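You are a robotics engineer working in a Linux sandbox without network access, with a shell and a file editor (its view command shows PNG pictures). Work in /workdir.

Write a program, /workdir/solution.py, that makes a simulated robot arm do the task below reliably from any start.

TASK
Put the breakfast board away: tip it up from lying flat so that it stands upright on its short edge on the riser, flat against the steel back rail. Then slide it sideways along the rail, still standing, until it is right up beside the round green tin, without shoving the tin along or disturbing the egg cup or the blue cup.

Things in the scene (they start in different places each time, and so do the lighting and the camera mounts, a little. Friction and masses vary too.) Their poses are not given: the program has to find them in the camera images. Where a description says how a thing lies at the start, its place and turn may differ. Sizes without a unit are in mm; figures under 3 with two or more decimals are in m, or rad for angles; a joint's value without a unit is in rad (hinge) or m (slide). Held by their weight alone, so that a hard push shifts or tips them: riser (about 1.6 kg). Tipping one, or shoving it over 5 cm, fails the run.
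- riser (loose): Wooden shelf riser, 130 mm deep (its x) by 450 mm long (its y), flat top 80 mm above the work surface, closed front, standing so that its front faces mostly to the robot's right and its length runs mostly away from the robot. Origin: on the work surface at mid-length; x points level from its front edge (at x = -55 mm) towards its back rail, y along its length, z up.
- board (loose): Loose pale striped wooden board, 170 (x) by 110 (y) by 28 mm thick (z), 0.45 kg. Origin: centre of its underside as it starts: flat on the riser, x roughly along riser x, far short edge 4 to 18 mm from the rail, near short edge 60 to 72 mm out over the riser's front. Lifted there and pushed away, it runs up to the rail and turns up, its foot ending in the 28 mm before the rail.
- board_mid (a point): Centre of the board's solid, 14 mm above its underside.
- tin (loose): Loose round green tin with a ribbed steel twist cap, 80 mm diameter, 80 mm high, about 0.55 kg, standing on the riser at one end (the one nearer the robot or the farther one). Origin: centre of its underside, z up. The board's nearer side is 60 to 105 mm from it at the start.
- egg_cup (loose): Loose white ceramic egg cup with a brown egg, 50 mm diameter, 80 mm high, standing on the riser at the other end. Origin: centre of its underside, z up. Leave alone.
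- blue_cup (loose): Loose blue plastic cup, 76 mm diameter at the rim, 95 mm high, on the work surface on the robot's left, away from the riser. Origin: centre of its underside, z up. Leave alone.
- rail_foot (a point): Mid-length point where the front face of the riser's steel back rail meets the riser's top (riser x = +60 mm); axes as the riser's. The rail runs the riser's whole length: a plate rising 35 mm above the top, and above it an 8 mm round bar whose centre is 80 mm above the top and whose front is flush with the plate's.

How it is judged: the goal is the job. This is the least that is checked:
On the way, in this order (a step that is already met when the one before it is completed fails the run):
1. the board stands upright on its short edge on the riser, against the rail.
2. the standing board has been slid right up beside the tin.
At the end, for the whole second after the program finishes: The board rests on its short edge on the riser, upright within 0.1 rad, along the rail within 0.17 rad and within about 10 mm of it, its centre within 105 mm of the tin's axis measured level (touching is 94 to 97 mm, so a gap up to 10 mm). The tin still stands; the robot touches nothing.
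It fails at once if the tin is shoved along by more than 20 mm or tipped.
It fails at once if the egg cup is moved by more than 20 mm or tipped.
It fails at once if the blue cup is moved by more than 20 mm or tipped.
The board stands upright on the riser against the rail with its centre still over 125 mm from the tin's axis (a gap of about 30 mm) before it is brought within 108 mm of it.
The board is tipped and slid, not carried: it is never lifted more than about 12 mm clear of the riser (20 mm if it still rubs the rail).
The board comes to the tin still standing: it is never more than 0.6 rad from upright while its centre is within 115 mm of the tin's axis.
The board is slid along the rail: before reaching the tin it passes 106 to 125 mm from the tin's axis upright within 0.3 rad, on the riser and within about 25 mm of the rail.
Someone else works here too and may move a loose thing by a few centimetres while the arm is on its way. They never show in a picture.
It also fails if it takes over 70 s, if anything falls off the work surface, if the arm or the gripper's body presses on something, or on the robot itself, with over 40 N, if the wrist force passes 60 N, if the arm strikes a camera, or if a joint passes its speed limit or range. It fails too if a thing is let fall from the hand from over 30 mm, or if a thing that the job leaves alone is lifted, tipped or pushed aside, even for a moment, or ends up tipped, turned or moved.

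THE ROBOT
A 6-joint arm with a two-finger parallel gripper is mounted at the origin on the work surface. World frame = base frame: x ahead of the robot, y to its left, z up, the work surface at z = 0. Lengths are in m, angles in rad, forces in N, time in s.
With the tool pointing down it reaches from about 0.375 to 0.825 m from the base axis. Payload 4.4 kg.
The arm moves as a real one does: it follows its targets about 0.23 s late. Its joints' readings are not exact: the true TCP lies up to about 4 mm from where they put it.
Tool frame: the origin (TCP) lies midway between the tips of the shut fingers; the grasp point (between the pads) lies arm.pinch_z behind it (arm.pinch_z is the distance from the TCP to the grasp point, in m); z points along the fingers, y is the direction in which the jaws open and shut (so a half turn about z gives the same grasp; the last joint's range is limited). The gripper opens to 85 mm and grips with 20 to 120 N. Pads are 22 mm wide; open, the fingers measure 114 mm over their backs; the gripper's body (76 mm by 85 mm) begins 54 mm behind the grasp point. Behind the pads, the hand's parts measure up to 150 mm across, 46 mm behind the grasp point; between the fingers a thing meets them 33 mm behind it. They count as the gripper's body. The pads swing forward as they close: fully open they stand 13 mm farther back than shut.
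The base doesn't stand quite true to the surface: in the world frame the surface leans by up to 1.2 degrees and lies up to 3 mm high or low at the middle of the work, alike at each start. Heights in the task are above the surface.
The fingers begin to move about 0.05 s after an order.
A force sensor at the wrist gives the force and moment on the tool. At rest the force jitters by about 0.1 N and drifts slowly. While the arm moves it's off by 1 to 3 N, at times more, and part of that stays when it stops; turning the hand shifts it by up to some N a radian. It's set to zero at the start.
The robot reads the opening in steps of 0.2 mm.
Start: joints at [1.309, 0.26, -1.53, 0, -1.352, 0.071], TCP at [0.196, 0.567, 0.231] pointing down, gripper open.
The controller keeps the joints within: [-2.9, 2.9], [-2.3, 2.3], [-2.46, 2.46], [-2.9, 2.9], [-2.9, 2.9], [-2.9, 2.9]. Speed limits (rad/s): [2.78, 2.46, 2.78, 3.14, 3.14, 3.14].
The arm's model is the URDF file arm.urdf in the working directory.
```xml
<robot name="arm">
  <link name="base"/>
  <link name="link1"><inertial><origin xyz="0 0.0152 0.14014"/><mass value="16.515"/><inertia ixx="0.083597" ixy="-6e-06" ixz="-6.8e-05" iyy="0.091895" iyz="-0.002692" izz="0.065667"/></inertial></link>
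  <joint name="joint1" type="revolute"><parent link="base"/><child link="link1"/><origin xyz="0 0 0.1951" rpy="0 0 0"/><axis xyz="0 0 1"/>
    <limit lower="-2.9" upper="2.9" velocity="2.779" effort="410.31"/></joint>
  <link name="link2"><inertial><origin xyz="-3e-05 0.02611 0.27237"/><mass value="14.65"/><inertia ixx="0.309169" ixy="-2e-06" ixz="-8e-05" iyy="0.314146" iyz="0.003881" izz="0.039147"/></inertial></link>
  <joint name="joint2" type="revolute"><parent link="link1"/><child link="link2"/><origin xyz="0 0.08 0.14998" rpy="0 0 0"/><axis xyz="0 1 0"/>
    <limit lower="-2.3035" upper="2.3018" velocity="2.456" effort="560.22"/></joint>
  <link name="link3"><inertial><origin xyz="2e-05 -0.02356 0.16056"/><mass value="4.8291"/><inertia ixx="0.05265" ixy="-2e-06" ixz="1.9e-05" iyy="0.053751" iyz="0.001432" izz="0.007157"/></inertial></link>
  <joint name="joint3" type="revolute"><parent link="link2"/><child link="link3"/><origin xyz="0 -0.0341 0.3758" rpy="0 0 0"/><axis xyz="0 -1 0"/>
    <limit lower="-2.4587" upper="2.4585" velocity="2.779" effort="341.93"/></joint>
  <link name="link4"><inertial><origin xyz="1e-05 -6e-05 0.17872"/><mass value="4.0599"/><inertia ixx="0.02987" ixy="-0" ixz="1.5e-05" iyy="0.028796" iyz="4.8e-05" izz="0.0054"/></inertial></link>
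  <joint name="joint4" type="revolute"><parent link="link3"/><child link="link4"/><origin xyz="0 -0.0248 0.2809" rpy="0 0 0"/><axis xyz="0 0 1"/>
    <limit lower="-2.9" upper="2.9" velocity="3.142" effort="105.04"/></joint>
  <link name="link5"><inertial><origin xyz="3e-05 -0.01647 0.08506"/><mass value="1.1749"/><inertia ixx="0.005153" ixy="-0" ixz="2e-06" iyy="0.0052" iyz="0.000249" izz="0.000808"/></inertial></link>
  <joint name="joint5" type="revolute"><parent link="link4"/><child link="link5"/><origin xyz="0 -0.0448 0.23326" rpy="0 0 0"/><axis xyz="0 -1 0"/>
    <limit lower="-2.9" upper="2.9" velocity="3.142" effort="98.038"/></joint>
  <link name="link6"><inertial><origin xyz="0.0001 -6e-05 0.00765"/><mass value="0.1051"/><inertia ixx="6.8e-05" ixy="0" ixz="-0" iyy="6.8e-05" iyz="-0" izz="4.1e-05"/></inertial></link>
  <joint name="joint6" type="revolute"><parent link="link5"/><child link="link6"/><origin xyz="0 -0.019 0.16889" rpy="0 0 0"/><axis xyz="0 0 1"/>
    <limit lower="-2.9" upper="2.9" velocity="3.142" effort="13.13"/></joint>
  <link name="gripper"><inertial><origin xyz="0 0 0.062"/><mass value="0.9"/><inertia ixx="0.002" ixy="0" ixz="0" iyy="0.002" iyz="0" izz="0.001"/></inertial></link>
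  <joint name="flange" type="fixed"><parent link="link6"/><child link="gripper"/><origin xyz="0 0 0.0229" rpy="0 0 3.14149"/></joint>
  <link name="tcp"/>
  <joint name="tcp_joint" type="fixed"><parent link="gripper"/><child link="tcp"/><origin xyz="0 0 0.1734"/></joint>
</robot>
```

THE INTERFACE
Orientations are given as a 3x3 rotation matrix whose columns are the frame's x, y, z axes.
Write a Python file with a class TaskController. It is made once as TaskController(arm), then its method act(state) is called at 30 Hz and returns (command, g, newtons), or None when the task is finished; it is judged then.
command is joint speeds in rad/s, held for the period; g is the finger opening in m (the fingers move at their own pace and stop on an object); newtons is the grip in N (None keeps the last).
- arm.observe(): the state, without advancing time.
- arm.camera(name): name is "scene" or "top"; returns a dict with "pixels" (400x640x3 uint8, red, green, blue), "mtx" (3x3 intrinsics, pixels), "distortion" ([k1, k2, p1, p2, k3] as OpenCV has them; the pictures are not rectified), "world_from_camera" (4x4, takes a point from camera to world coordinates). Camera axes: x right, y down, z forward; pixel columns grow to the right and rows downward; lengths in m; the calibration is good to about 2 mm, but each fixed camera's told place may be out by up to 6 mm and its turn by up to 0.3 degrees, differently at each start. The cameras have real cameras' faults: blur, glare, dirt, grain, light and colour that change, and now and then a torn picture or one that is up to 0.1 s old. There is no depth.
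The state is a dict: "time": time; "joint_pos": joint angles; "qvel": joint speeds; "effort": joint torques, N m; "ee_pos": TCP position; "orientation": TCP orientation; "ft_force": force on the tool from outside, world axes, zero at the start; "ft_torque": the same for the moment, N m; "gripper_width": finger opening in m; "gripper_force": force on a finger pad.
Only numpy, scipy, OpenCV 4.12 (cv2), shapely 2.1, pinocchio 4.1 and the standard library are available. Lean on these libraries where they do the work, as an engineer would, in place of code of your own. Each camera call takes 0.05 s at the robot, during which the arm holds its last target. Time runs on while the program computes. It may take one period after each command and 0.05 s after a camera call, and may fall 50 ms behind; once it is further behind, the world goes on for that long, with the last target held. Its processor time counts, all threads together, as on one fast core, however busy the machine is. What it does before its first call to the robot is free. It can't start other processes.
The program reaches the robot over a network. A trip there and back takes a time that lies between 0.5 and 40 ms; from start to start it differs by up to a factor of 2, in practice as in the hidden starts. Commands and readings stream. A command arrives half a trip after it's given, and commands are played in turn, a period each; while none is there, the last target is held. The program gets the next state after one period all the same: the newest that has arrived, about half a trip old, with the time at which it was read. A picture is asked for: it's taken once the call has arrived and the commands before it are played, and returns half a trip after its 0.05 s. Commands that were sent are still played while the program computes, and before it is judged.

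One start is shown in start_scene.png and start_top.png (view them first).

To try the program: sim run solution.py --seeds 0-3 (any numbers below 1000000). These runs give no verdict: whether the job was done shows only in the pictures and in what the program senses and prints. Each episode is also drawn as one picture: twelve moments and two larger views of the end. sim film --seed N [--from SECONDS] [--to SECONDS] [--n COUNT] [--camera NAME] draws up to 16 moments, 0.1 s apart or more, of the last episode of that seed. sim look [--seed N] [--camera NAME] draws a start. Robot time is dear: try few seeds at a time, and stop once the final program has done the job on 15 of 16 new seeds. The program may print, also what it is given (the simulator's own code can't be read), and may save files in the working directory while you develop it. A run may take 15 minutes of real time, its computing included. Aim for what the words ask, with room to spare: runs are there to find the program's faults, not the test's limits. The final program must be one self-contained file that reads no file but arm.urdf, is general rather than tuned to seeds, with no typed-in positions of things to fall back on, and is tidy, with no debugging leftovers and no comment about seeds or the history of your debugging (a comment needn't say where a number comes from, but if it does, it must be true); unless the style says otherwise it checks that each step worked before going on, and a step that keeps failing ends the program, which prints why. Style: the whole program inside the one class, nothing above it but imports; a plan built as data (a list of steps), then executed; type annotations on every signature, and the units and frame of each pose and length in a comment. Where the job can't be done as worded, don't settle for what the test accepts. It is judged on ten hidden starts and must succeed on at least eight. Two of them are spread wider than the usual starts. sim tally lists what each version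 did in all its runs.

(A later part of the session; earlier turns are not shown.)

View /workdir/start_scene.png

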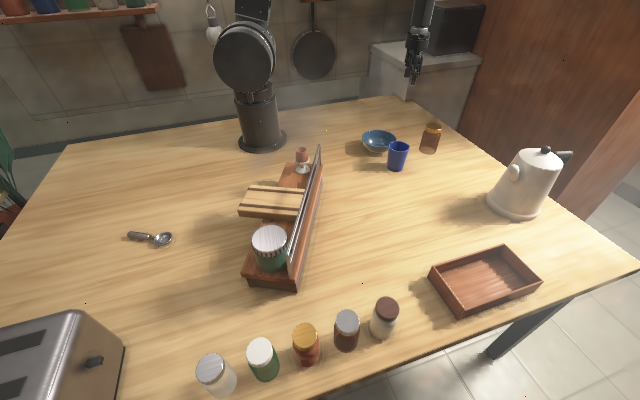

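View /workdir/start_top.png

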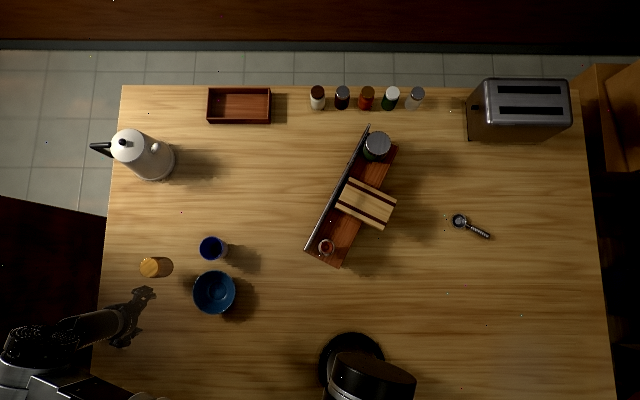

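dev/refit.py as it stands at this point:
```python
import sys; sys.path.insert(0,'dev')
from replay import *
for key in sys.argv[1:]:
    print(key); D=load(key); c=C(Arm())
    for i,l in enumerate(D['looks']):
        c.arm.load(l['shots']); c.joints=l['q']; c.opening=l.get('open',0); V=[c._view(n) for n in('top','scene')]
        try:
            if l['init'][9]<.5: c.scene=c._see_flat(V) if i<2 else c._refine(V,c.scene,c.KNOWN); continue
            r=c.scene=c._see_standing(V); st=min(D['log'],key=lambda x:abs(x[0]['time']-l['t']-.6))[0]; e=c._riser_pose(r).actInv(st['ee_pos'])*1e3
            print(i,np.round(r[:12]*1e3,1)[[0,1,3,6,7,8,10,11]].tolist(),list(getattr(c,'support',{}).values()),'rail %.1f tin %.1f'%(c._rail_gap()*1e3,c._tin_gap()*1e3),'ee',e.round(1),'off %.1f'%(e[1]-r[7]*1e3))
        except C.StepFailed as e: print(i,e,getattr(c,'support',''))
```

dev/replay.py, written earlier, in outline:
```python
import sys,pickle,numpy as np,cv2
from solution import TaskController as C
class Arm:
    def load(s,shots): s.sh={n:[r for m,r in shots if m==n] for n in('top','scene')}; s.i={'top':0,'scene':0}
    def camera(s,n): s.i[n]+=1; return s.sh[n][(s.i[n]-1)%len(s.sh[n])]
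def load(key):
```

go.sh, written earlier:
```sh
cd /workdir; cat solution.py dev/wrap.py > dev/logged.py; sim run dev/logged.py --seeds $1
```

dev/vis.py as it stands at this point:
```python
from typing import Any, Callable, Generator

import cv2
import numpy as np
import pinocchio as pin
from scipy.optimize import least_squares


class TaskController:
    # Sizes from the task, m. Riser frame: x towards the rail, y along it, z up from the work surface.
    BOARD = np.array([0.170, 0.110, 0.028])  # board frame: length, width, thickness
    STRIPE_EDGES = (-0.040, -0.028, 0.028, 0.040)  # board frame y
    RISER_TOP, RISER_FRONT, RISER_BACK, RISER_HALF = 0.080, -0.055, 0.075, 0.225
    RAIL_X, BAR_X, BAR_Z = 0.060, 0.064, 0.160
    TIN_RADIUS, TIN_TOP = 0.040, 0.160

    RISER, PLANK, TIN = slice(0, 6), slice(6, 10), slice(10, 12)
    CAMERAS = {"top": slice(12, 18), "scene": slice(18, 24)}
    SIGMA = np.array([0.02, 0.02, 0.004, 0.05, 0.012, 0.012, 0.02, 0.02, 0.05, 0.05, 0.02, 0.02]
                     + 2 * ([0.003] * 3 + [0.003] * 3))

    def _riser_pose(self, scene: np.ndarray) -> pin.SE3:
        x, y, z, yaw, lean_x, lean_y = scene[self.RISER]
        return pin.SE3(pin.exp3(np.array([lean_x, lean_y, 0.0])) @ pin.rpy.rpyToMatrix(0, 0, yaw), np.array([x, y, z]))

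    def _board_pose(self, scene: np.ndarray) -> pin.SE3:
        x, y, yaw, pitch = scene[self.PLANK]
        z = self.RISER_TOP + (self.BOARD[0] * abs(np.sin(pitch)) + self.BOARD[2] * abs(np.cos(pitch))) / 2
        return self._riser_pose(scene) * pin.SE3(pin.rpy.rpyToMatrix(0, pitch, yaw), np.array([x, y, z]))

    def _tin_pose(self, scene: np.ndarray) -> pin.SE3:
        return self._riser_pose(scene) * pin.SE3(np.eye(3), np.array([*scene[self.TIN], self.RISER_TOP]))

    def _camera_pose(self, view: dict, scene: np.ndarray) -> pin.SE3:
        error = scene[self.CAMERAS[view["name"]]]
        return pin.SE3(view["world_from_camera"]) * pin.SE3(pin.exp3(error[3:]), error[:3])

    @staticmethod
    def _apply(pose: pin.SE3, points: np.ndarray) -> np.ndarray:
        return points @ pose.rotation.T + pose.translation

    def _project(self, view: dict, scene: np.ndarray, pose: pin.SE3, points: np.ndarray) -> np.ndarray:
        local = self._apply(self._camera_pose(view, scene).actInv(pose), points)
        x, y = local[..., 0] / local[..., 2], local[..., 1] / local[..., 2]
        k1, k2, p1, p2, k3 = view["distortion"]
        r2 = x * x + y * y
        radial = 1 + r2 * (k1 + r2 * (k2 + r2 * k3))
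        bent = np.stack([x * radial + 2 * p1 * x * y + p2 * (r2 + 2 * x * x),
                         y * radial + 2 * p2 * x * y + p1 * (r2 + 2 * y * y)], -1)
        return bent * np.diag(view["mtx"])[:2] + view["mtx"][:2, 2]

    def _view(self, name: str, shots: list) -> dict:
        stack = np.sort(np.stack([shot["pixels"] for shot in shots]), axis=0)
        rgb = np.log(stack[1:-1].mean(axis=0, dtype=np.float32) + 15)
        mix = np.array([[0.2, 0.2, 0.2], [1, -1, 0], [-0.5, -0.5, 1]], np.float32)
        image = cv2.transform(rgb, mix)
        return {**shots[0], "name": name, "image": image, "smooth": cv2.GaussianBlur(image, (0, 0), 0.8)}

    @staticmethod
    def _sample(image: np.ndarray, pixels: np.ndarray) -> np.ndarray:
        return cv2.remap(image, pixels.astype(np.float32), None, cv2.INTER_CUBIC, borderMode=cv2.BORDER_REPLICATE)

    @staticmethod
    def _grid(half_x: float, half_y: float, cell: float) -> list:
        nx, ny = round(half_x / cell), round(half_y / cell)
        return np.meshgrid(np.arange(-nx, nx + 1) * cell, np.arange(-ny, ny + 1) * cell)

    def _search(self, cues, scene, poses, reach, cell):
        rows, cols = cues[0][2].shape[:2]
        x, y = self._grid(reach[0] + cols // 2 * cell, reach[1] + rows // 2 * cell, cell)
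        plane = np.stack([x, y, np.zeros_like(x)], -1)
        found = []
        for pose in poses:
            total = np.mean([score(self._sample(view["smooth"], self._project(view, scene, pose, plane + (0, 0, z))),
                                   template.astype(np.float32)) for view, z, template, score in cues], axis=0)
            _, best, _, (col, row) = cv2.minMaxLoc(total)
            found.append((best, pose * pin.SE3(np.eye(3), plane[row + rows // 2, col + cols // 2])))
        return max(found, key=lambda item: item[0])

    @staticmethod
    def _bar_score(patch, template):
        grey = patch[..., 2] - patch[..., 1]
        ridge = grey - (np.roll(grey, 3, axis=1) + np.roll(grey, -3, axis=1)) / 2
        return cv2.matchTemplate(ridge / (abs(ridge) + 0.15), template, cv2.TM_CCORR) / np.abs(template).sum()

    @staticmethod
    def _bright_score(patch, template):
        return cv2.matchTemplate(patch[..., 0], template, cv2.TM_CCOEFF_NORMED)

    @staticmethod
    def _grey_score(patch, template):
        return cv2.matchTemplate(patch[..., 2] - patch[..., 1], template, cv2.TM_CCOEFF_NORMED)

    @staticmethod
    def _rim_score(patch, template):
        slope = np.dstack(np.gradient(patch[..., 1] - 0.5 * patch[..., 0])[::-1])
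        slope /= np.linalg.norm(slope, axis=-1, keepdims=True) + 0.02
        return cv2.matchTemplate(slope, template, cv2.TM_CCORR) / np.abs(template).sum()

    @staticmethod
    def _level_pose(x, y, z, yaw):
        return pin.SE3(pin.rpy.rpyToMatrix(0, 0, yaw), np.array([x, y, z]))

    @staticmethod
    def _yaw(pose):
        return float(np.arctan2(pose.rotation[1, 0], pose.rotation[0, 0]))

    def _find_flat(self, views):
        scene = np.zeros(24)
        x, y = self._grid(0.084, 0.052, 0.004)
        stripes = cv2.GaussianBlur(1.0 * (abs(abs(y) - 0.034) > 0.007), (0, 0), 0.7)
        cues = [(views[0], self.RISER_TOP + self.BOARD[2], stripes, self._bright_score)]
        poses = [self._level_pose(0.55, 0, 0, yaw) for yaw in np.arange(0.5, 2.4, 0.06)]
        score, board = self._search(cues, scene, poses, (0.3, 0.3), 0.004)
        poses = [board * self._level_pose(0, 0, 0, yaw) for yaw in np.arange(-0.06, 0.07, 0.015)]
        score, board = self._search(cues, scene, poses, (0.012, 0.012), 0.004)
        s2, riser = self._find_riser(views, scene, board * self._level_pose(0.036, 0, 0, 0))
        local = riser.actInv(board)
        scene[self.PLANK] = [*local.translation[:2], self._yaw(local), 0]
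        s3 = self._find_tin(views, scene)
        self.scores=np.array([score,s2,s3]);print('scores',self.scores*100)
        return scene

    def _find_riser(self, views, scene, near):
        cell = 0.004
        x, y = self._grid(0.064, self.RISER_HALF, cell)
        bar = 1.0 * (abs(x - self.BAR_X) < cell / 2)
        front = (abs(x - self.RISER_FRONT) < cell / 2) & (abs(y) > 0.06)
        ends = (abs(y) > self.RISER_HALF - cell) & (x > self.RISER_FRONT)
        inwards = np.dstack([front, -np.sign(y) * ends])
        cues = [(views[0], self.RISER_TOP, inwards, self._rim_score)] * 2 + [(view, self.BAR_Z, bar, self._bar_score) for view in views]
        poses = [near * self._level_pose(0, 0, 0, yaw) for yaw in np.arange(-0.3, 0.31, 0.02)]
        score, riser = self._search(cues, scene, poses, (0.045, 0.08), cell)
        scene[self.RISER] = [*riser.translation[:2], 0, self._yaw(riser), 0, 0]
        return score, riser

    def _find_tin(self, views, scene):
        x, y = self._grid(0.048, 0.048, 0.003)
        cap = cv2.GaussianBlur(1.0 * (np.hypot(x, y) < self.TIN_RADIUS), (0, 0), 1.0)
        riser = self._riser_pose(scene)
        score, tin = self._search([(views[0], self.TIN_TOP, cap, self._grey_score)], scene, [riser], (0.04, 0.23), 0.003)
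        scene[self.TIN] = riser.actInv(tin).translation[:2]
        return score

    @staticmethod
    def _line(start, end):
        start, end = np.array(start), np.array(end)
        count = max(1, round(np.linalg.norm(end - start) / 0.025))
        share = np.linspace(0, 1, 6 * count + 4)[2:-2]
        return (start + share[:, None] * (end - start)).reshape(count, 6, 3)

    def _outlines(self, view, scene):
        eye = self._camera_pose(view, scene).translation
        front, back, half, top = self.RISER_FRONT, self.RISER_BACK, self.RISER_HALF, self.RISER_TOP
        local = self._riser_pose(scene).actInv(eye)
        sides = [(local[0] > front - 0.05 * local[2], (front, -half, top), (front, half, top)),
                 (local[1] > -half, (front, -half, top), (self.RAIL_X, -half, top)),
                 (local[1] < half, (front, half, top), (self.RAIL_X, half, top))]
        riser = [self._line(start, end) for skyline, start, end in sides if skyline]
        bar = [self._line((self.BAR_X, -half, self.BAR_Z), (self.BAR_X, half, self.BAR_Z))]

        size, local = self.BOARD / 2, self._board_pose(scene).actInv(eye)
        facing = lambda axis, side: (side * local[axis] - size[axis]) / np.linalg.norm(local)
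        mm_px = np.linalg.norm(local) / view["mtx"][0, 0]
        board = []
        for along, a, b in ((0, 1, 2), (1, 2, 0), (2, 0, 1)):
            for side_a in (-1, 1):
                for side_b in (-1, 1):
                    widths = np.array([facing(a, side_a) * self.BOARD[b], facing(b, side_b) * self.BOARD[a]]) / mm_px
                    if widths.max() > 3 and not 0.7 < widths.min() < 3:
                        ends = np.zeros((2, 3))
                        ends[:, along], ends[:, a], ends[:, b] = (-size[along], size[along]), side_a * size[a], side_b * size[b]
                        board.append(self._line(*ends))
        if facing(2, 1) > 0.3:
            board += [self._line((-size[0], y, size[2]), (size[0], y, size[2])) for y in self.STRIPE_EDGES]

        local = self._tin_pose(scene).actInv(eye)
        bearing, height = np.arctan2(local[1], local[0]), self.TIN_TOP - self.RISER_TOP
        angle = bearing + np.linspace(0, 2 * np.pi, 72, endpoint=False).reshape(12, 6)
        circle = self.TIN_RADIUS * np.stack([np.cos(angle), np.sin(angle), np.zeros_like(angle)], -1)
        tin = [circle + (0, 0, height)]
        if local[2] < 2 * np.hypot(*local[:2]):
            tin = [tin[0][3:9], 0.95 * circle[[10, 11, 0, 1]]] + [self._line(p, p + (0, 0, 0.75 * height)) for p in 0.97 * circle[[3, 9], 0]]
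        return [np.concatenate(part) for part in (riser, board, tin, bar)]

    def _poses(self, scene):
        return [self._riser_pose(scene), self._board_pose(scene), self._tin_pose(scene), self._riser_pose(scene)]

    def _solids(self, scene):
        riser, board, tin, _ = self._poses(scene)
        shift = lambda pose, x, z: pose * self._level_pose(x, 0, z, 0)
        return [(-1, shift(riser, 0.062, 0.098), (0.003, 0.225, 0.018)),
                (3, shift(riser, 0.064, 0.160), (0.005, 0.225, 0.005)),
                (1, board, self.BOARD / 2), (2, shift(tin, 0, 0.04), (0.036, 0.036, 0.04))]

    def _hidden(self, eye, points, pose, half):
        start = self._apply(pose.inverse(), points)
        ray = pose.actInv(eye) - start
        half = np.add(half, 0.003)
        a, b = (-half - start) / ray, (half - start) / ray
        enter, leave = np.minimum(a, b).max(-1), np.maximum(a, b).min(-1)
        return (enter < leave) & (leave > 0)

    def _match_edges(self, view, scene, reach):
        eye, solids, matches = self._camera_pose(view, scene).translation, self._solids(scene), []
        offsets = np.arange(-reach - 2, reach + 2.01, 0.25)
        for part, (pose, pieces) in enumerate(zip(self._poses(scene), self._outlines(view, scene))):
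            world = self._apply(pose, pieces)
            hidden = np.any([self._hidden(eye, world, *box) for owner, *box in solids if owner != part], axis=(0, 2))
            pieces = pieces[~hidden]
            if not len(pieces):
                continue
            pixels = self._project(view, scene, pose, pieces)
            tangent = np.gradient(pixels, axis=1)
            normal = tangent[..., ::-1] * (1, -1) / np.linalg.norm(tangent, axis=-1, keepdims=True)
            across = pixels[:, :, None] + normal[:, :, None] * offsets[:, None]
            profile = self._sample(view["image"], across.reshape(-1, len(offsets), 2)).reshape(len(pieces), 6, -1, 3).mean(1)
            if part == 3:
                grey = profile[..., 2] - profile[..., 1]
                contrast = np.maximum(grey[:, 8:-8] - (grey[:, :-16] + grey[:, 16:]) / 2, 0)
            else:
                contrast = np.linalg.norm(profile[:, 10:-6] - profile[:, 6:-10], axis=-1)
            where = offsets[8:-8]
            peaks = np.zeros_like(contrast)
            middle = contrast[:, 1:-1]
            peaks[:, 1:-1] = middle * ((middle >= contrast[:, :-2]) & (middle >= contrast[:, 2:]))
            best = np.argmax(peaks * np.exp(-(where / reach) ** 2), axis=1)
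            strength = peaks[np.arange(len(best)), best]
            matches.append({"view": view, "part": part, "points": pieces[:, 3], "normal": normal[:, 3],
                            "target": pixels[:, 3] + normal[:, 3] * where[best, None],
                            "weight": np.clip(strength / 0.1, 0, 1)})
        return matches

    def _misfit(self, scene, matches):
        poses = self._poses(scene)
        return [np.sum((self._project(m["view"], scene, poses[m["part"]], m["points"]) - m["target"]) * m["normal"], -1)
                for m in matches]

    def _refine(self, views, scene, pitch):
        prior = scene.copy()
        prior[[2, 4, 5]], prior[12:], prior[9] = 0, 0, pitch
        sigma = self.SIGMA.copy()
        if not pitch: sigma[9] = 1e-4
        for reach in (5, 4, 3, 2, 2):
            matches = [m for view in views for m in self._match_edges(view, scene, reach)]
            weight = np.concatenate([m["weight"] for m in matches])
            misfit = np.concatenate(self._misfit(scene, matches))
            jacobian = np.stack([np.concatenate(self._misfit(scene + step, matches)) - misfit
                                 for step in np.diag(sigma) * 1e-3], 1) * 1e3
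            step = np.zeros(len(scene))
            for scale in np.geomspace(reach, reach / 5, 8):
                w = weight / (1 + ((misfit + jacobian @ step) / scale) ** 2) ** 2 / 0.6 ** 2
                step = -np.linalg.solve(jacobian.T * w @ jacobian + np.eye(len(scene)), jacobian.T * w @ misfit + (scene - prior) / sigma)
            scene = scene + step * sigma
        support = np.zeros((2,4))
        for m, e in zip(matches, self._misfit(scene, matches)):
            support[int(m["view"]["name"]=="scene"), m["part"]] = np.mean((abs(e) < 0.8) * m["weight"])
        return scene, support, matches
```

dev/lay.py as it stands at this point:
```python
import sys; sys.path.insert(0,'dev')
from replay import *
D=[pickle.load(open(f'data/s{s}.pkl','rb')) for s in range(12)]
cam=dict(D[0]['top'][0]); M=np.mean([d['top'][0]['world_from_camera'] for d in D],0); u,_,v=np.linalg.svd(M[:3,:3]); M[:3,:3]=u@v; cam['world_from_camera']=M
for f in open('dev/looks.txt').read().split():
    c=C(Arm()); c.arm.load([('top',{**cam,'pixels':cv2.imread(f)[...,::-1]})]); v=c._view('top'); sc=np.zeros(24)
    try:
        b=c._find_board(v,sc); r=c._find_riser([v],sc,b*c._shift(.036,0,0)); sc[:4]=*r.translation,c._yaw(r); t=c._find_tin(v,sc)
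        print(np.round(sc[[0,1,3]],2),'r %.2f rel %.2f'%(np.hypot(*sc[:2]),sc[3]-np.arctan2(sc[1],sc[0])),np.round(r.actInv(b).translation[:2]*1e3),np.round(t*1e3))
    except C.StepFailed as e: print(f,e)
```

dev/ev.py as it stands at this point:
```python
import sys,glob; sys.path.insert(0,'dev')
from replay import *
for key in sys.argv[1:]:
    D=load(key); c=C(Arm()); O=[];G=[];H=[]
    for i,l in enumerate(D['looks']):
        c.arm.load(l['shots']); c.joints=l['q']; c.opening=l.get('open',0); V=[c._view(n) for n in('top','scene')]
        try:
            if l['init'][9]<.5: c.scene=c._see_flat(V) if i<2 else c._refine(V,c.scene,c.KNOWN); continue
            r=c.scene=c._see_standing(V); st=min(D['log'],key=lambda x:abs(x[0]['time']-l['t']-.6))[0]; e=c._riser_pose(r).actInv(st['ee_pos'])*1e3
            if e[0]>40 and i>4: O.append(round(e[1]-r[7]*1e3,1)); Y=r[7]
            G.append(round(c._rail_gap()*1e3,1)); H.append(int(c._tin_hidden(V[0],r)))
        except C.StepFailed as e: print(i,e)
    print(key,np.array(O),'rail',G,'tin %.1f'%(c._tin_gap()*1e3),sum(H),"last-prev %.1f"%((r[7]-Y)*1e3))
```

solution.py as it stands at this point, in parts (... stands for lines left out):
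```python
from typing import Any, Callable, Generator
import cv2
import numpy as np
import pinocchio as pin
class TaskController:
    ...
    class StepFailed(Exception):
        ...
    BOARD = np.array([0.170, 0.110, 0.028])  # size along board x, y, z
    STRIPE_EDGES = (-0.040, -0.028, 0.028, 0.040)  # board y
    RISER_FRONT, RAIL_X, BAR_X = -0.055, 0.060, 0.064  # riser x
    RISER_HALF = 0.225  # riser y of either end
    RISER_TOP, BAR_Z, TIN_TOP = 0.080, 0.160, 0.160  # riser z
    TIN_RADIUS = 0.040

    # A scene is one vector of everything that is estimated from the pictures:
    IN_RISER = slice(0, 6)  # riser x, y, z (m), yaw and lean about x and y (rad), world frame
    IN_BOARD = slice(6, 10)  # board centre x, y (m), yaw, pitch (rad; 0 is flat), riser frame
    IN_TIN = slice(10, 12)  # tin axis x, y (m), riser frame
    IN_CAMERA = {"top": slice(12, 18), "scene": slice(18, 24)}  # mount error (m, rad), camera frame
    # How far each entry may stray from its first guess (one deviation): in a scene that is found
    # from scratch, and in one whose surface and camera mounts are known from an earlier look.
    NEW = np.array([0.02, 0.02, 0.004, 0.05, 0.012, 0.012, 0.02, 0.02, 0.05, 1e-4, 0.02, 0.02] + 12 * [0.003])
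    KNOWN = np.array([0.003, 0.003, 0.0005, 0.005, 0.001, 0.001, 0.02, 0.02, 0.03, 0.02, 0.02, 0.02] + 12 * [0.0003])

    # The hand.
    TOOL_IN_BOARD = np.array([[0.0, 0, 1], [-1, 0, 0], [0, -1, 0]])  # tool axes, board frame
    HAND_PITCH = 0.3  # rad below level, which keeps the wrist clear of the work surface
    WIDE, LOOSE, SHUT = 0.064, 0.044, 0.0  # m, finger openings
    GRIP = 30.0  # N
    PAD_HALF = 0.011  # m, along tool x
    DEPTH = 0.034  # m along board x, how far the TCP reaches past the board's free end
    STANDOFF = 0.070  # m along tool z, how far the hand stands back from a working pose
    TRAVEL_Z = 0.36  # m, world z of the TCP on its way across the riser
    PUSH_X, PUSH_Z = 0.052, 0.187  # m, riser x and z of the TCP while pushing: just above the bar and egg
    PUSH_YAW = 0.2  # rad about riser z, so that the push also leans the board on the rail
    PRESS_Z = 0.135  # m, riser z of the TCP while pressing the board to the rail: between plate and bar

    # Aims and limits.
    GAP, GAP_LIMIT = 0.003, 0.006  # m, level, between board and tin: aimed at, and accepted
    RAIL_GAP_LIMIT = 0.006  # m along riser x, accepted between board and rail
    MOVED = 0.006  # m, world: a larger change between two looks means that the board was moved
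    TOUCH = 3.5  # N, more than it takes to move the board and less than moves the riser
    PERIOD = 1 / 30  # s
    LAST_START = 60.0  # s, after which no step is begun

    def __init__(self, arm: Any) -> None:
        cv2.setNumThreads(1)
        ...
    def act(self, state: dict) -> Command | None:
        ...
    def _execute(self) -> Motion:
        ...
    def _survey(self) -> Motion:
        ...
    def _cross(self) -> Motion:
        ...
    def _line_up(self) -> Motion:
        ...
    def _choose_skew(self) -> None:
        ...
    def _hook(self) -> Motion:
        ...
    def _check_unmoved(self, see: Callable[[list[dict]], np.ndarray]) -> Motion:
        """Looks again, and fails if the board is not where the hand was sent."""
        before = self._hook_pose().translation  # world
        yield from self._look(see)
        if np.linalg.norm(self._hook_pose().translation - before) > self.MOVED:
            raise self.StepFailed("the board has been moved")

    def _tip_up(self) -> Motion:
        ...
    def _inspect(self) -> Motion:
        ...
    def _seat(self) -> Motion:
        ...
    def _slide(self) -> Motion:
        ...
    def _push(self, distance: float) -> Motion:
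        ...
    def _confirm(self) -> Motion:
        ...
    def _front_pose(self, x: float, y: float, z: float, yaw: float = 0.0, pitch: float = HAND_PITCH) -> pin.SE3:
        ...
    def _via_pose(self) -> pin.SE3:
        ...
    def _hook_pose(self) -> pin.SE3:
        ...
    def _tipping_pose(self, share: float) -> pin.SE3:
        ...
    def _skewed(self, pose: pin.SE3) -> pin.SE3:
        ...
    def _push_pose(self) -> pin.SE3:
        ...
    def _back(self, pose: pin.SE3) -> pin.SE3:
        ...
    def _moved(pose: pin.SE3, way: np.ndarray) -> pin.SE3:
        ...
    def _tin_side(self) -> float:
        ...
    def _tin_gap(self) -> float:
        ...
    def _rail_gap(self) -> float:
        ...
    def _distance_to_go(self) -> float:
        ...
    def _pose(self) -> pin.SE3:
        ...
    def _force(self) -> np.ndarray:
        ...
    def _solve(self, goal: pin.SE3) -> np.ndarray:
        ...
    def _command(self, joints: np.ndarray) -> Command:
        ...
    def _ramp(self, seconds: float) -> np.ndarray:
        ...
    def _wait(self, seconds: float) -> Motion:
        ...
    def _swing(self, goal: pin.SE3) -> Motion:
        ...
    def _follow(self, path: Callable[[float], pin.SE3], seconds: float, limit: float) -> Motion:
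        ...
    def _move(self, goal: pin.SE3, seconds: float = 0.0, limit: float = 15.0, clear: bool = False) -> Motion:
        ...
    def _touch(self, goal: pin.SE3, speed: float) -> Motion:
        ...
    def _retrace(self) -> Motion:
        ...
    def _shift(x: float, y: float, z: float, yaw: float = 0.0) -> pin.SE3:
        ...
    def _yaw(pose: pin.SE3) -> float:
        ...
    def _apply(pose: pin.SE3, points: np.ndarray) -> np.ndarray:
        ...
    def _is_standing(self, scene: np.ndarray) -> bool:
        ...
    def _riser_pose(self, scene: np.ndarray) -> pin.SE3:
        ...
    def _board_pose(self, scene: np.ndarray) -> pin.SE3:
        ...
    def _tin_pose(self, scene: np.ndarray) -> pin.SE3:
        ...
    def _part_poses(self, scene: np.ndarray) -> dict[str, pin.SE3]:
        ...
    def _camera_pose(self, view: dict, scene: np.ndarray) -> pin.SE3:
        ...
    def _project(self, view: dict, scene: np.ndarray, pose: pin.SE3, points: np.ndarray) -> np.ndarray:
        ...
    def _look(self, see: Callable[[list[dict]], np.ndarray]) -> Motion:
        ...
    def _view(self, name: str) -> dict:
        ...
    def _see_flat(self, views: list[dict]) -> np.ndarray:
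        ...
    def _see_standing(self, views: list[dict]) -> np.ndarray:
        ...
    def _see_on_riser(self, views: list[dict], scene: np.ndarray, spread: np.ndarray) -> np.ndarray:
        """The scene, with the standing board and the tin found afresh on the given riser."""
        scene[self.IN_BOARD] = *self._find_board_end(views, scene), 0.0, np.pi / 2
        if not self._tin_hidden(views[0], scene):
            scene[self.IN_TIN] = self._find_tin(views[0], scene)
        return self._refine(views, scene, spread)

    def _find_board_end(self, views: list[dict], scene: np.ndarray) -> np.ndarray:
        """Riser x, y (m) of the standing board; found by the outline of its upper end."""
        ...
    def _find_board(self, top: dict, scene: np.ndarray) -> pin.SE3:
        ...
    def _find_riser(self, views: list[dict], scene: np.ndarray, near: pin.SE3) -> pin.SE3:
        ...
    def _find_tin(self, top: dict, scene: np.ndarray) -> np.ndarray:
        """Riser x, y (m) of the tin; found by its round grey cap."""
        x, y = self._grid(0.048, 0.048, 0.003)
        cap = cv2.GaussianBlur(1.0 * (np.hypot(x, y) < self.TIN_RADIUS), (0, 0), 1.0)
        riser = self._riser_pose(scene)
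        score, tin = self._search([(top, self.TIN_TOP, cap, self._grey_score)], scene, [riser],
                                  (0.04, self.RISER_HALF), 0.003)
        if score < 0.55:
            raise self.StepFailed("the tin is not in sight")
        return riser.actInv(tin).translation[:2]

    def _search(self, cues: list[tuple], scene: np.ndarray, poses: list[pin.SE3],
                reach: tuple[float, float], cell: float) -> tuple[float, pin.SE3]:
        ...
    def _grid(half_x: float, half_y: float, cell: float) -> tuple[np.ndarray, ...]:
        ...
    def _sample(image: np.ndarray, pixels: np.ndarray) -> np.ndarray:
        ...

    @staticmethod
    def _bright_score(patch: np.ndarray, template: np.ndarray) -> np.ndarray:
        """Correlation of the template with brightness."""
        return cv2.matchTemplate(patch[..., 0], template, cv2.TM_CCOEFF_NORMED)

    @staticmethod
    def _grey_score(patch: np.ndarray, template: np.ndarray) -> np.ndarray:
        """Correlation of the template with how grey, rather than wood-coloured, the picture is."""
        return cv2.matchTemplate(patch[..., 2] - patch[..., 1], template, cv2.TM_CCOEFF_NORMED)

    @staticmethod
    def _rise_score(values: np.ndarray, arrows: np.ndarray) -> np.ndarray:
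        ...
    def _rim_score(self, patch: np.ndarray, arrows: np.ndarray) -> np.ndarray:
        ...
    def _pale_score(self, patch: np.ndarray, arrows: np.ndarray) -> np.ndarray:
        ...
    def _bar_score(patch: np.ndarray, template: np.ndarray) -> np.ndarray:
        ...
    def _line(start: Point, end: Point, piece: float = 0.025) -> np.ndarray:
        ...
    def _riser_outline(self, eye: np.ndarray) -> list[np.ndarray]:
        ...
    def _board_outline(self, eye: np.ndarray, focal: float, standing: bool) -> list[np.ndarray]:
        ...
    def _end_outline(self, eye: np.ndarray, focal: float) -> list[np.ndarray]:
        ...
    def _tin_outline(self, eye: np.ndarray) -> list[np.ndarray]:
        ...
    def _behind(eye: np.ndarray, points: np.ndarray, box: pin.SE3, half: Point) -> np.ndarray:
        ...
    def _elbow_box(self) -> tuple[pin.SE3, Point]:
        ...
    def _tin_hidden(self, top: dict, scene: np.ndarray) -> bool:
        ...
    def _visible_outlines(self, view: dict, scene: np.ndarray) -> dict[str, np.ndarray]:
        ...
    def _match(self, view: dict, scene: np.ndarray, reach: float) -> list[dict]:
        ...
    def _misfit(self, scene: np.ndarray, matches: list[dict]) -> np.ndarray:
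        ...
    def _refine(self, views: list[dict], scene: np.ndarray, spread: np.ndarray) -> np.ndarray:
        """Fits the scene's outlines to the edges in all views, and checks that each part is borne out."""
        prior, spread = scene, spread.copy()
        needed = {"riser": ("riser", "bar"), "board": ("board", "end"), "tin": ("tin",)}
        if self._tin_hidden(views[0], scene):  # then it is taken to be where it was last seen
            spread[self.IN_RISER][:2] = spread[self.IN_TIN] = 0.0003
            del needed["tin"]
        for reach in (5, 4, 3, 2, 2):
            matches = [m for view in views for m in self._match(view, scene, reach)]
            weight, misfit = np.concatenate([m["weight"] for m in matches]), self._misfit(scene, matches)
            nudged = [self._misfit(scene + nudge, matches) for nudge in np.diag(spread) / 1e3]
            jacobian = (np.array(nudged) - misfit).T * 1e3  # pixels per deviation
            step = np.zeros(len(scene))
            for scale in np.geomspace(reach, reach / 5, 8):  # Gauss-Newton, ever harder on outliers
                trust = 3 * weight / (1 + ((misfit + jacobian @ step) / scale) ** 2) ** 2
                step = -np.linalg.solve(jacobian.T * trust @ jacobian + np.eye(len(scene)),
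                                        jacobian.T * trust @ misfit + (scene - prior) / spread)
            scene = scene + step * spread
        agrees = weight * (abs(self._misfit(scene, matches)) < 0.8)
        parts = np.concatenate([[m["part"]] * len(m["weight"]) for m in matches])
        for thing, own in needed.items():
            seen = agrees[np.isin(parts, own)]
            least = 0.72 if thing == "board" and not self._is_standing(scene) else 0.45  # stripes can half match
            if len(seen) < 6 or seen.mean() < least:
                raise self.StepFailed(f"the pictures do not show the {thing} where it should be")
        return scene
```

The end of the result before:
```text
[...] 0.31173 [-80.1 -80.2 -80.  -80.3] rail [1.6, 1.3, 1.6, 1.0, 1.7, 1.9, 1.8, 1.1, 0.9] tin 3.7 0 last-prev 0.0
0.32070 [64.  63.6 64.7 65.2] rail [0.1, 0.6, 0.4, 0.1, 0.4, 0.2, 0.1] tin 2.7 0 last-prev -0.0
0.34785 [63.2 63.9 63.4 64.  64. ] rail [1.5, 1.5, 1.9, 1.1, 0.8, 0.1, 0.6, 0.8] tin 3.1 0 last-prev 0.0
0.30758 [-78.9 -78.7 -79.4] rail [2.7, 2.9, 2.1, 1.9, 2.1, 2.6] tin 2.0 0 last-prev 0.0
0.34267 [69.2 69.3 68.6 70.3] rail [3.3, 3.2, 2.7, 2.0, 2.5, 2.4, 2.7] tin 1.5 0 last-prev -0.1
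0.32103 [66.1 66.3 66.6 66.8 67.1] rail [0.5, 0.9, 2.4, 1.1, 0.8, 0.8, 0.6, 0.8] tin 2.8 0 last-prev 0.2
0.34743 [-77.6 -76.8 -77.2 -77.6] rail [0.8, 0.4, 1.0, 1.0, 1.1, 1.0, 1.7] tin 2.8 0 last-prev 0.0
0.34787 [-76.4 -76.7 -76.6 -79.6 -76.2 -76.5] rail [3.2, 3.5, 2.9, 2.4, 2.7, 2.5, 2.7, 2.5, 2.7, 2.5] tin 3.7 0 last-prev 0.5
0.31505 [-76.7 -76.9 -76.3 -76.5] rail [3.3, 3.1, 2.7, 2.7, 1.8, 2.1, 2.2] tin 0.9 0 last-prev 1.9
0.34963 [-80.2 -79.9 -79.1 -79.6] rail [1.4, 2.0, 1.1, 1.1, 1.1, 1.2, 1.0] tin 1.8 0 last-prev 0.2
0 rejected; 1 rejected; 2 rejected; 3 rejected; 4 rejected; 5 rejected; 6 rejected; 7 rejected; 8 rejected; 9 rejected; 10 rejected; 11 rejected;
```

```bash
cd /workdir; awk 'length>120{print "long "FNR}' solution.py; for r in 203 300-303 304-307; do sim run solution.py --seeds $r | sed 's/peaks (.*limit)//'; done | tee dev/f1.txt
```

```text
seed 203: ran (39.7 s, 0.43 s of it while the program computed)
  : {'wrist_N': 4.02, 'joint_speed': 0.37}
  printed:
    Done: the board stands 2.3 mm from the tin and 1.6 mm from the rail.
seed 203 drawn, picture: /workdir/pics/film_44_203.png
1 run
seed 300: ran (7.6 s, 1.41 s of it while the program computed)
  : {'wrist_N': 0.1, 'joint_speed': 0.0}
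  printed:
    Could not find the board: the pictures do not show the tin where it should be.
    Could not find the board: the pictures do not show the tin where it should be.
    Giving up: no tries are left to find the board.
seed 301: ran (40.45 s, 0.46 s of it while the program computed)
  : {'wrist_N': 4.06, 'joint_speed': 0.39}
  printed:
    Done: the board stands 2.4 mm from the tin and 1.8 mm from the rail.
seed 302: ran (40.04 s, 0.47 s of it while the program computed)
  : {'wrist_N': 4.84, 'joint_speed': 0.37}
  printed:
    Done: the board stands 1.7 mm from the tin and 2.8 mm from the rail.
seed 303: ran (41.7 s, 0.57 s of it while the program computed)
  : {'wrist_N': 5.79, 'joint_speed': 0.37}
  printed:
    Done: the board stands -0.7 mm from the tin and 1.8 mm from the rail.
seed 300 drawn, picture: /workdir/pics/film_48_300.png
seed 301 drawn, picture: /workdir/pics/film_48_301.png
seed 302 drawn, picture: /workdir/pics/film_48_302.png
seed 303 drawn, picture: /workdir/pics/film_48_303.png
4 run
seed 304: ran (39.28 s, 0.41 s of it while the program computed)
  : {'wrist_N': 3.42, 'joint_speed': 0.36}
  printed:
    Done: the board stands 2.1 mm from the tin and 2.5 mm from the rail.
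seed 305: ran (42.3 s, 0.42 s of it while the program computed)
  : {'wrist_N': 5.02, 'joint_speed': 0.38}
  printed:
    Done: the board stands 2.6 mm from the tin and 2.1 mm from the rail.
seed 306: ran (39.85 s, 0.47 s of it while the program computed)
  : {'wrist_N': 4.83, 'joint_speed': 0.37}
  printed:
    Done: the board stands 3.5 mm from the tin and 1.9 mm from the rail.
seed 307: ran (39.93 s, 0.5 s of it while the program computed)
  : {'wrist_N': 4.86, 'joint_speed': 0.37}
  printed:
    Done: the board stands 1.8 mm from the tin and 5.1 mm from the rail.
seed 304 drawn, picture: /workdir/pics/film_52_304.png
seed 305 drawn, picture: /workdir/pics/film_52_305.png
seed 306 drawn, picture: /workdir/pics/film_52_306.png
seed 307 drawn, picture: /workdir/pics/film_52_307.png
4 run
```

```bash
cd /workdir; for s in 300 303; do bash dev/go.sh $s | sed 's/peaks (.*limit)//' | tee dev/o$s.txt; done; A=$(awk '/ log /{print $2}' dev/o300.txt); B=$(awk '/ log /{print $2}' dev/o303.txt); python3 dev/refit.py $B | cut -c1-150; python3 - <<E
import sys; sys.path.insert(0,'dev')
from replay import *
print([np.round(l['init'][:12]*1e3) for l in load('$A')['looks']][0])
E
python3 dev/replay.py $A:0,3 $B:8,9
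```

View /workdir/dev/r.png

```text
seed 300: ran (7.56 s, 1.37 s of it while the program computed)
  : {'wrist_N': 0.1, 'joint_speed': 0.0}
  printed:
      look failed the pictures do not show the tin where it should be 
      look failed the pictures do not show the tin where it should be 
      look failed the pictures do not show the tin where it should be 
    Could not find the board: the pictures do not show the tin where it should be.
      look failed the pictures do not show the tin where it should be 
      look failed the pictures do not show the tin where it should be 
      look failed the pictures do not show the tin where it should be 
    Could not find the board: the pictures do not show the tin where it should be.
    Giving up: no tries are left to find the board.
    log 0.34038
seed 300 drawn, picture: /workdir/pics/film_53_300.png
1 run
seed 303: ran (40.08 s, 0.48 s of it while the program computed)
  : {'wrist_N': 5.7, 'joint_speed': 0.37}
  printed:
    t0.4 [569, 99, -2, 1221, 7, -2, -34, -12, 48, 0, 9, 175] skew 0.0
    t7.1 [570, 99, -1, 1220, 9, -4, -34, -12, 50, 0, 7, 175] skew 0.0
    t9.5 [570, 99, -1, 1221, 9, -4, -35, -12, 48, -2, 8, 175] skew 0.0
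    t23.5 [570, 99, -1, 1219, 9, -4, 45, -5, -5, 1562, 8, 175] skew 0.0
    t26.7 [570, 99, -1, 1219, 9, -4, 45, -5, -6, 1563, 9, 174] skew 0.0
    t29.5 [570, 99, -1, 1220, 9, -4, 45, 34, -1, 1561, 9, 174] skew 0.0
    t31.7 [570, 99, -1, 1221, 9, -4, 45, 58, -9, 1563, 7, 176] skew 0.0
    t33.8 [570, 99, -1, 1220, 9, -4, 45, 78, -6, 1569, 9, 175] skew 0.0
    t35.5 [570, 99, -1, 1221, 9, -4, 45, 83, -4, 1567, 9, 174] skew 0.0
    t38.2 [570, 99, -1, 1221, 9, -4, 45, 84, 2, 1562, 10, 174] skew 0.0
    Done: the board stands 1.7 mm from the tin and 1.8 mm from the rail.
    log 0.33869
seed 303 drawn, picture: /workdir/pics/film_54_303.png
1 run
0.33869
3 [569.8, 98.8, 1219.4, 45.0, -4.6, -4.7, 7.7, 174.8] [] rail 2.0 tin 86.7 ee [-13.7 -92.7 207.9] off -88.1
4 [569.7, 98.8, 1218.9, 45.0, -4.6, -5.8, 8.6, 173.5] [] rail 2.0 tin 85.3 ee [ 52.4 -83.8 187.4] off -79.2
5 [569.8, 98.9, 1220.1, 45.0, 33.9, -0.6, 9.3, 173.6] [] rail 1.8 tin 47.8 ee [ 52.3 -40.5 187. ] off -74.4
6 [569.6, 98.8, 1221.1, 45.4, 57.7, -9.2, 7.0, 176.3] [] rail 1.7 tin 28.4 ee [ 52.8 -16.6 187.1] off -74.3
7 [569.7, 99.0, 1220.4, 44.9, 77.9, -6.5, 9.3, 174.9] [] rail 1.6 tin 7.7 ee [ 52.9   3.5 187.1] off -74.4
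8 [569.6, 99.0, 1220.7, 45.0, 83.3, -3.8, 9.3, 173.5] [] rail 1.5 tin 1.9 ee [ 52.8   8.7 187.3] off -74.6
9 [569.5, 98.8, 1221.4, 45.1, 83.5, 2.1, 9.6, 173.7] [] rail 1.8 tin 1.7 ee [-12.5  10.3 208.1] off -73.2
[ 564.  -65.    0. 1215.    0.    0.  -32.    7.   20.    0.   27. -150.]
```

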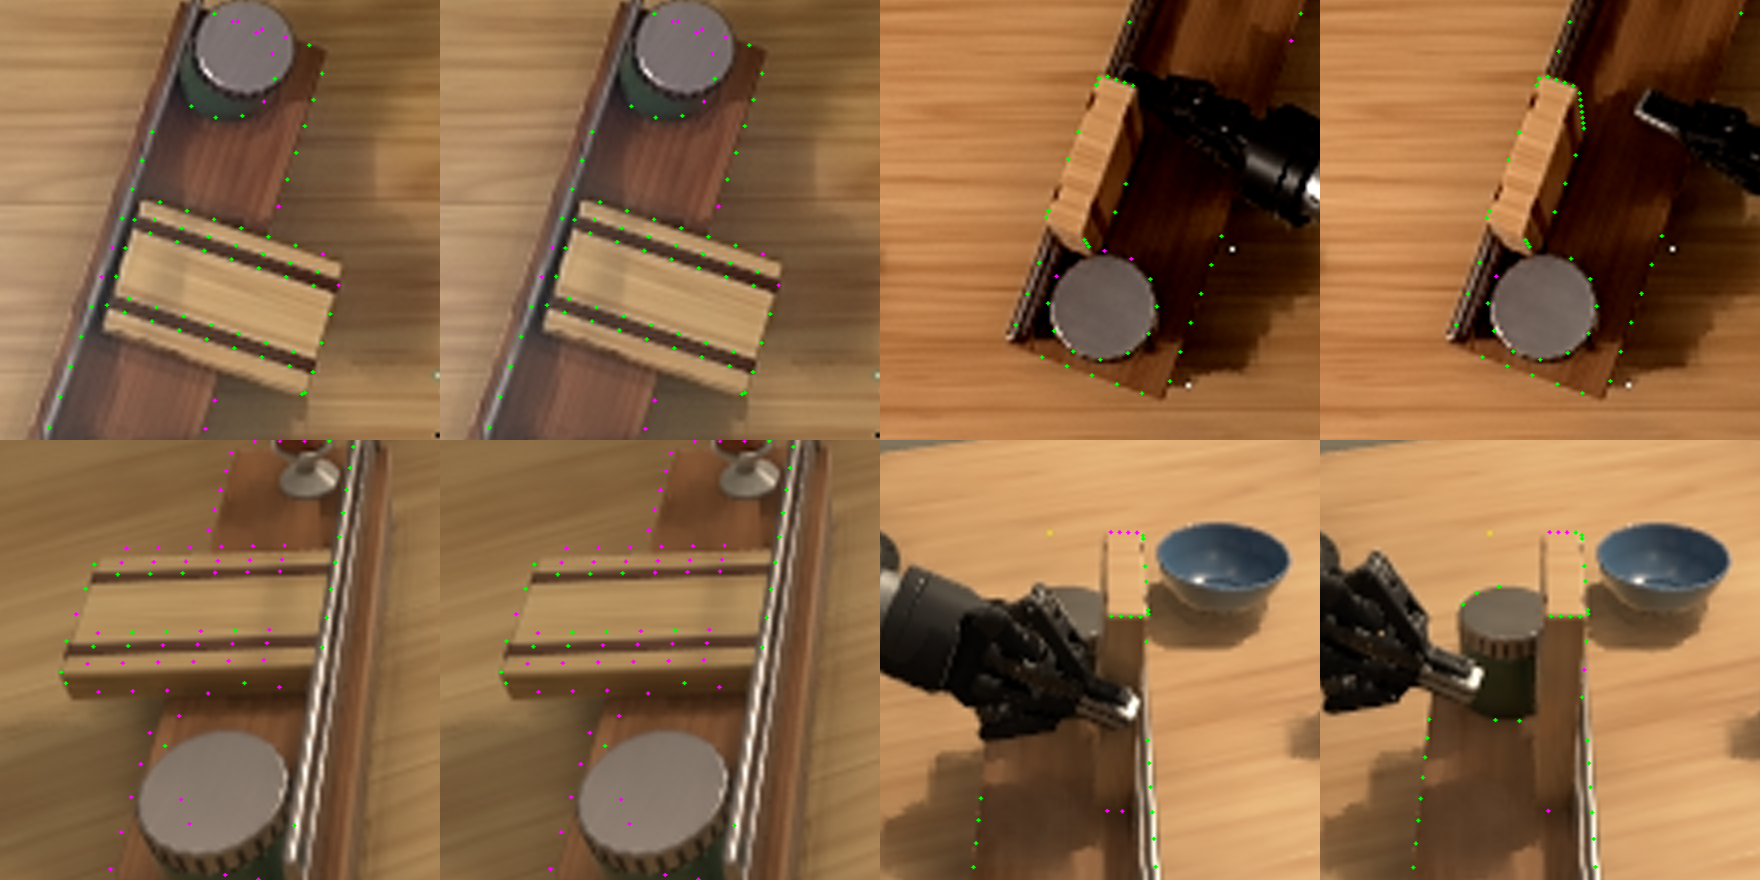

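```bash
cd /workdir; cat > dev/cue.py <<'E'
import sys,glob; sys.path.insert(0,'dev')
from replay import *
W={'old':(0,-1,1),'blue':(0,0,1),'b+.5L':(.5,0,1),'b+L':(1,0,1),'b-.3r+.5L':(.5,-.3,1),'b-.3r+L':(1,-.3,1)}
res={k:[] for k in W}
def test(c,v,sc,name):
    x,y=c._grid(.048,.048,.003); cap=cv2.GaussianBlur(1.0*(np.hypot(x,y)<.04),(0,0),1.0); R=c._riser_pose(sc)
    for k,w in W.items():
        f=lambda p,t: cv2.matchTemplate(p@np.float32(w),t,cv2.TM_CCOEFF_NORMED)
        s,t=c._search([(v,.16,cap,f)],sc,[R],(.04,.225),.003); res[k].append((np.linalg.norm(R.actInv(t).translation[:2]-sc[10:12])*1e3,s))
for f in glob.glob('data/run_*.pkl'):
    key=f[9:-4]
    for l in load(key)['looks'][::2]:
        c=C(Arm()); c.arm.load(l['shots']); c.joints=l['q']; v=c._view('top')
        if 'scene' in l: test(c,v,l['scene'],key)
        elif key=='0.34038':
            sc=l['init'].copy(); sc[10:12]=14,-170; sc[10:12]/=1e3; sc=c._refine([v,c._view('scene')],sc,c.NEW); test(c,v,sc,key); print(sc[10:12],{k:np.round(r[-1],2).tolist() for k,r in res.items()})
for k,r in res.items(): r=np.array(r); print(k,len(r),'err 50/95/max',np.percentile(r[:,0],[50,95,100]).round(1),'score min/5%',np.percentile(r[:,1],[0,5]).round(2))
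E
python3 dev/cue.py
```

```text
[ 0.01812865 -0.1700902 ] {'old': [27.56, 0.7], 'blue': [5.84, 0.72], 'b+.5L': [3.55, 0.85], 'b+L': [3.55, 0.87], 'b-.3r+.5L': [3.55, 0.82], 'b-.3r+L': [3.55, 0.86]}
[ 0.01810525 -0.16893692] {'old': [29.32, 0.7], 'blue': [4.89, 0.72], 'b+.5L': [4.89, 0.85], 'b+L': [3.04, 0.87], 'b-.3r+.5L': [3.04, 0.82], 'b-.3r+L': [3.04, 0.86]}
[ 0.01743378 -0.16931767] {'old': [29.89, 0.7], 'blue': [5.6, 0.72], 'b+.5L': [5.6, 0.85], 'b+L': [3.8, 0.87], 'b-.3r+.5L': [5.6, 0.82], 'b-.3r+L': [3.8, 0.86]}
old 97 err 50/95/max [ 1.7  5.8 29.9] score min/5% [0.7  0.74]
blue 97 err 50/95/max [1.8 5.5 6.9] score min/5% [0.72 0.74]
b+.5L 97 err 50/95/max [1.6 4.9 6.9] score min/5% [0.73 0.79]
b+L 97 err 50/95/max [1.7 4.3 6.9] score min/5% [0.68 0.72]
b-.3r+.5L 97 err 50/95/max [1.6 4.8 6.9] score min/5% [0.72 0.79]
b-.3r+L 97 err 50/95/max [1.7 4.3 6.9] score min/5% [0.68 0.73]
```

```bash
cd /workdir; python3 - <<'E'
s=open('solution.py').read()
def rep(a,b):
    global s
    assert a in s,a
    s=s.replace(a,b)
rep('''        """Correlation of the template with how grey, rather than wood-coloured, the picture is."""
        return cv2.matchTemplate(patch[..., 2] - patch[..., 1], template''','''        """Correlation of the template with steel: bluer than wood, and brighter than the tin's green."""
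        return cv2.matchTemplate(patch[..., 2] + 0.5 * patch[..., 0], template''')
rep("_grey_score","_steel_score")
rep("KNOWN = np.array([0.003, 0.003, 0.0005, 0.005, 0.001, 0.001, 0.02, 0.02, 0.03, 0.02, 0.02, 0.02] + 12 * [0.0003])",
    "KNOWN = np.array([5e-4, 5e-4, 5e-4, 0.005, 0.001, 0.001, 0.02, 0.02, 0.03, 0.02, 5e-4, 5e-4] + 12 * [3e-4])")
rep("and in one whose surface and camera mounts are known from an earlier look.","and in one where all but the board is known from an earlier look.")
rep('''        if not self._tin_hidden(views[0], scene):
            scene[self.IN_TIN] = self._find_tin(views[0], scene)
''','''        if not self._tin_hidden(views[0], scene):
            tin = self._find_tin(views[0], scene)  # m, riser frame
            if np.linalg.norm(tin - scene[self.IN_TIN]) > self.TIN_MOVED:
                spread = spread.copy()
                scene[self.IN_TIN], spread[self.IN_TIN] = tin, self.NEW[self.IN_TIN]
''')
rep('"""The scene, with the standing board and the tin found afresh on the given riser."""','"""The scene, with the standing board found afresh on the given riser, and the tin too if it has moved."""')
rep('''        prior, spread = scene, spread.copy()
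''','''        prior = scene
''')
rep('''            spread[self.IN_RISER][:2] = spread[self.IN_TIN] = 0.0003
''','')
rep("    MOVED = 0.006  # m, world: a larger change between two looks means that the board was moved","    BOARD_MOVED, TIN_MOVED = 0.006, 0.010  # m, level: a larger change between two looks means that it was moved")
rep("> self.MOVED","> self.BOARD_MOVED")
rep("GAP, GAP_LIMIT = 0.003, 0.006","GAP, GAP_LIMIT = 0.0035, 0.0065")
open('solution.py','w').write(s)
E
awk 'length>120{print "long "FNR}' solution.py
sed -i 's/G.append(round(c._rail_gap()\*1e3,1))/G.append(round(float(c._riser_pose(r).translation[0]*0+r[11]*1e3),1))/; s/.rail.,G/"tiny",G/' dev/ev.py
python3 dev/ev.py 0.33869 0.34997 0.32485 0.32832 0.31069 0.32208 0.33511 0.31173 0.32070 0.34785 0.30758 0.34267 0.32103 0.34743 0.34787 0.31505
for s in $(seq 132 199); do sim look --seed $s --camera top; done | awk '{print $2}' >> dev/looks.txt
cat > dev/lay.py <<'E'
import sys; sys.path.insert(0,'dev')
from replay import *
D=[pickle.load(open(f'data/s{s}.pkl','rb')) for s in range(12)]
cam=dict(D[0]['top'][0]); M=np.mean([d['top'][0]['world_from_camera'] for d in D],0); u,_,v=np.linalg.svd(M[:3,:3]); M[:3,:3]=u@v; cam['world_from_camera']=M
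S=[]
for i,f in enumerate(open('dev/looks.txt').read().split()):
    c=C(Arm()); c.joints=D[0]['state']['joint_pos']; c.arm.load([('top',{**cam,'pixels':cv2.imread(f)[...,::-1]})]); v=c._view('top')
    try:
        sc=c._see_flat([v]); S.append(sc[:12])
        if not(-.045<sc[6]<-.027 and abs(sc[7])<.03 and abs(sc[8])<.1 and .15<abs(sc[11]-sc[7])<.205): print('odd',100+i,f,np.round(sc[:12]*1e3))
    except C.StepFailed as e: print(100+i,f,e)
print(len(S),np.round(np.min(S,0)*1e3),np.round(np.max(S,0)*1e3))
E
python3 dev/lay.py
```

```text
0.33869 [-74.2 -74.2 -74.2 -74.4] tiny [174.7, 174.6, 174.5, 174.5, 174.4, 174.4, 174.3] tin 2.9 0 last-prev 0.2
0.34997 [-77.2 -77.4 -77.8 -78.7 -79.1] tiny [183.5, 183.5, 183.6, 183.6, 183.6, 183.6, 183.6, 183.6, 183.6, 183.6] tin 6.8 0 last-prev -0.0
0.32485 [-78.6 -79.3 -79.2 -79.3] tiny [180.0, 180.0, 179.9, 179.9, 179.9, 179.9, 179.9] tin -0.0 0 last-prev 0.1
0.32832 [64.6 64.1 64.2 64.3 64.6] tiny [-165.1, -165.1, -165.0, -165.1, -165.0, -165.0, -165.1, -165.0] tin 4.0 0 last-prev -0.0
0.31069 [-79.6 -80.4 -79.7 -80.3] tiny [154.3, 154.2, 154.2, 154.2, 154.2, 154.2, 154.1] tin 2.8 0 last-prev -0.8
0.32208 [68.8 68.9 68.9 68.9 68.7 68.9] tiny [-177.0, -177.0, -176.9, -176.8, -176.8, -176.7, -176.6, -176.5, -176.5] tin 2.9 0 last-prev -0.1
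0.33511 [67.9 67.8 67.7 67.9] tiny [-149.0, -149.0, -149.0, -149.0, -149.0, -149.0, -148.9] tin 2.1 0 last-prev -0.1
0.31173 [-80.3 -80.4 -80.2 -80.6] tiny [146.5, 146.5, 146.5, 146.5, 146.5, 146.5, 146.5, 146.5, 146.5] tin 1.9 0 last-prev -0.2
0.32070 [64.1 64.  64.8 65.3] tiny [-156.0, -155.9, -155.9, -155.9, -155.8, -155.7, -155.6] tin 3.5 0 last-prev 0.0
0.34785 [63.1 63.6 63.5 63.7 64. ] tiny [-171.8, -171.9, -171.9, -172.0, -172.0, -172.1, -172.1, -172.1] tin 3.1 0 last-prev -0.3
0.30758 [-78.8 -78.7 -79.4] tiny [161.4, 161.3, 161.3, 161.4, 161.4, 161.4] tin 2.0 0 last-prev 0.2
0.34267 [69.2 69.2 68.7 70.2] tiny [-159.5, -159.6, -159.5, -159.5, -159.5, -159.5, -159.5] tin 1.7 0 last-prev -0.3
0.32103 [66.3 66.4 66.6 66.9 67.2] tiny [-172.8, -172.8, -172.8, -172.7, -172.7, -172.7, -172.6, -172.6] tin 2.8 0 last-prev -0.2
0.34743 [-77.4 -77.  -77.5 -77.5] tiny [183.3, 183.3, 183.3, 183.3, 183.3, 183.3, 183.4] tin 2.9 0 last-prev -0.0
0.34787 [-76.5 -76.7 -76.7 -79.5 -76.2 -76.2] tiny [176.3, 176.3, 176.4, 176.4, 176.4, 176.4, 176.4, 176.4, 176.4, 176.4] tin 3.9 0 last-prev 0.5
0.31505 [-76.7 -77.1 -76.4 -76.5] tiny [181.5, 181.6, 181.5, 181.5, 181.5, 181.5, 181.5] tin 0.9 0 last-prev 1.4
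odd 103 /workdir/pics/look_10.png [ 6.18e+02 -4.90e+01  1.00e+00  1.51e+03 -2.00e+00 -2.00e+00 -3.30e+01
 -8.00e+00  1.70e+01  0.00e+00  8.00e+00  1.30e+02]
odd 105 /workdir/pics/look_12.png [ 598.  138.    0. 1323.   -0.   -3.  -27.   -7.    6.    0.   11.  157.]
odd 118 /workdir/pics/look_25.png [ 641.  166.   -0. 1185.   -2.   -3.  -28.  -11.  109.    0.    9.  192.]
odd 123 /workdir/pics/look_30.png [ 593. -138.   -4. 1195.   13.   -3.  -36.    6.  -32.   -0.    7.  154.]
odd 125 /workdir/pics/look_32.png [ 5.740e+02 -9.000e+01 -0.000e+00  1.218e+03  3.000e+00 -1.000e+00
 -3.700e+01  1.100e+01  4.900e+01  0.000e+00  4.000e+00 -1.370e+02]
odd 140 /workdir/pics/look_47.png [ 5.570e+02  1.470e+02  1.000e+00  1.219e+03 -1.000e+00 -1.000e+00
 -2.700e+01 -3.000e+00 -5.100e+01  0.000e+00  1.400e+01 -1.870e+02]
odd 143 /workdir/pics/look_50.png [ 612.  124.    3. 1425.   -5.   -3.  -35.   18.  -62.    0.    8.  167.]
odd 155 /workdir/pics/look_62.png [ 560.  133.    5. 1394.   -2.   -7.  -37.    7.   48.    0.    3.  143.]
odd 167 /workdir/pics/look_74.png [ 464.  122.   -3. 1186.   -0.    4.  -34.   -3.   44.   -0.    4. -147.]
171 /workdir/pics/look_78.png the pictures do not show the riser where it should be
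odd 179 /workdir/pics/look_86.png [ 542.  157.   -3. 1150.    2.    4.  -22.  -11.   53.   -0.   23.  184.]
odd 187 /workdir/pics/look_94.png [ 5.890e+02 -1.080e+02  1.000e+00  1.264e+03 -4.000e+00 -1.000e+00
 -3.300e+01  7.000e+00 -5.400e+01  0.000e+00  4.000e+00  1.470e+02]
odd 189 /workdir/pics/look_96.png [ 555. -112.    2. 1498.   -4.   -2.  -41.   -8.  -69.    0.    0. -145.]
odd 192 /workdir/pics/look_99.png [ 565.   87.   -0. 1140.    2.   -4.  -26.    0.   22.    0.   17.  174.]
99 [ 452. -146.   -5. 1105.  -12.   -7.  -41.  -24.  -80.   -0.   -5. -204.] [ 641.  175.    5. 1591.   19.    5.  -22.   19.  109.    0.   23.  192.]
```

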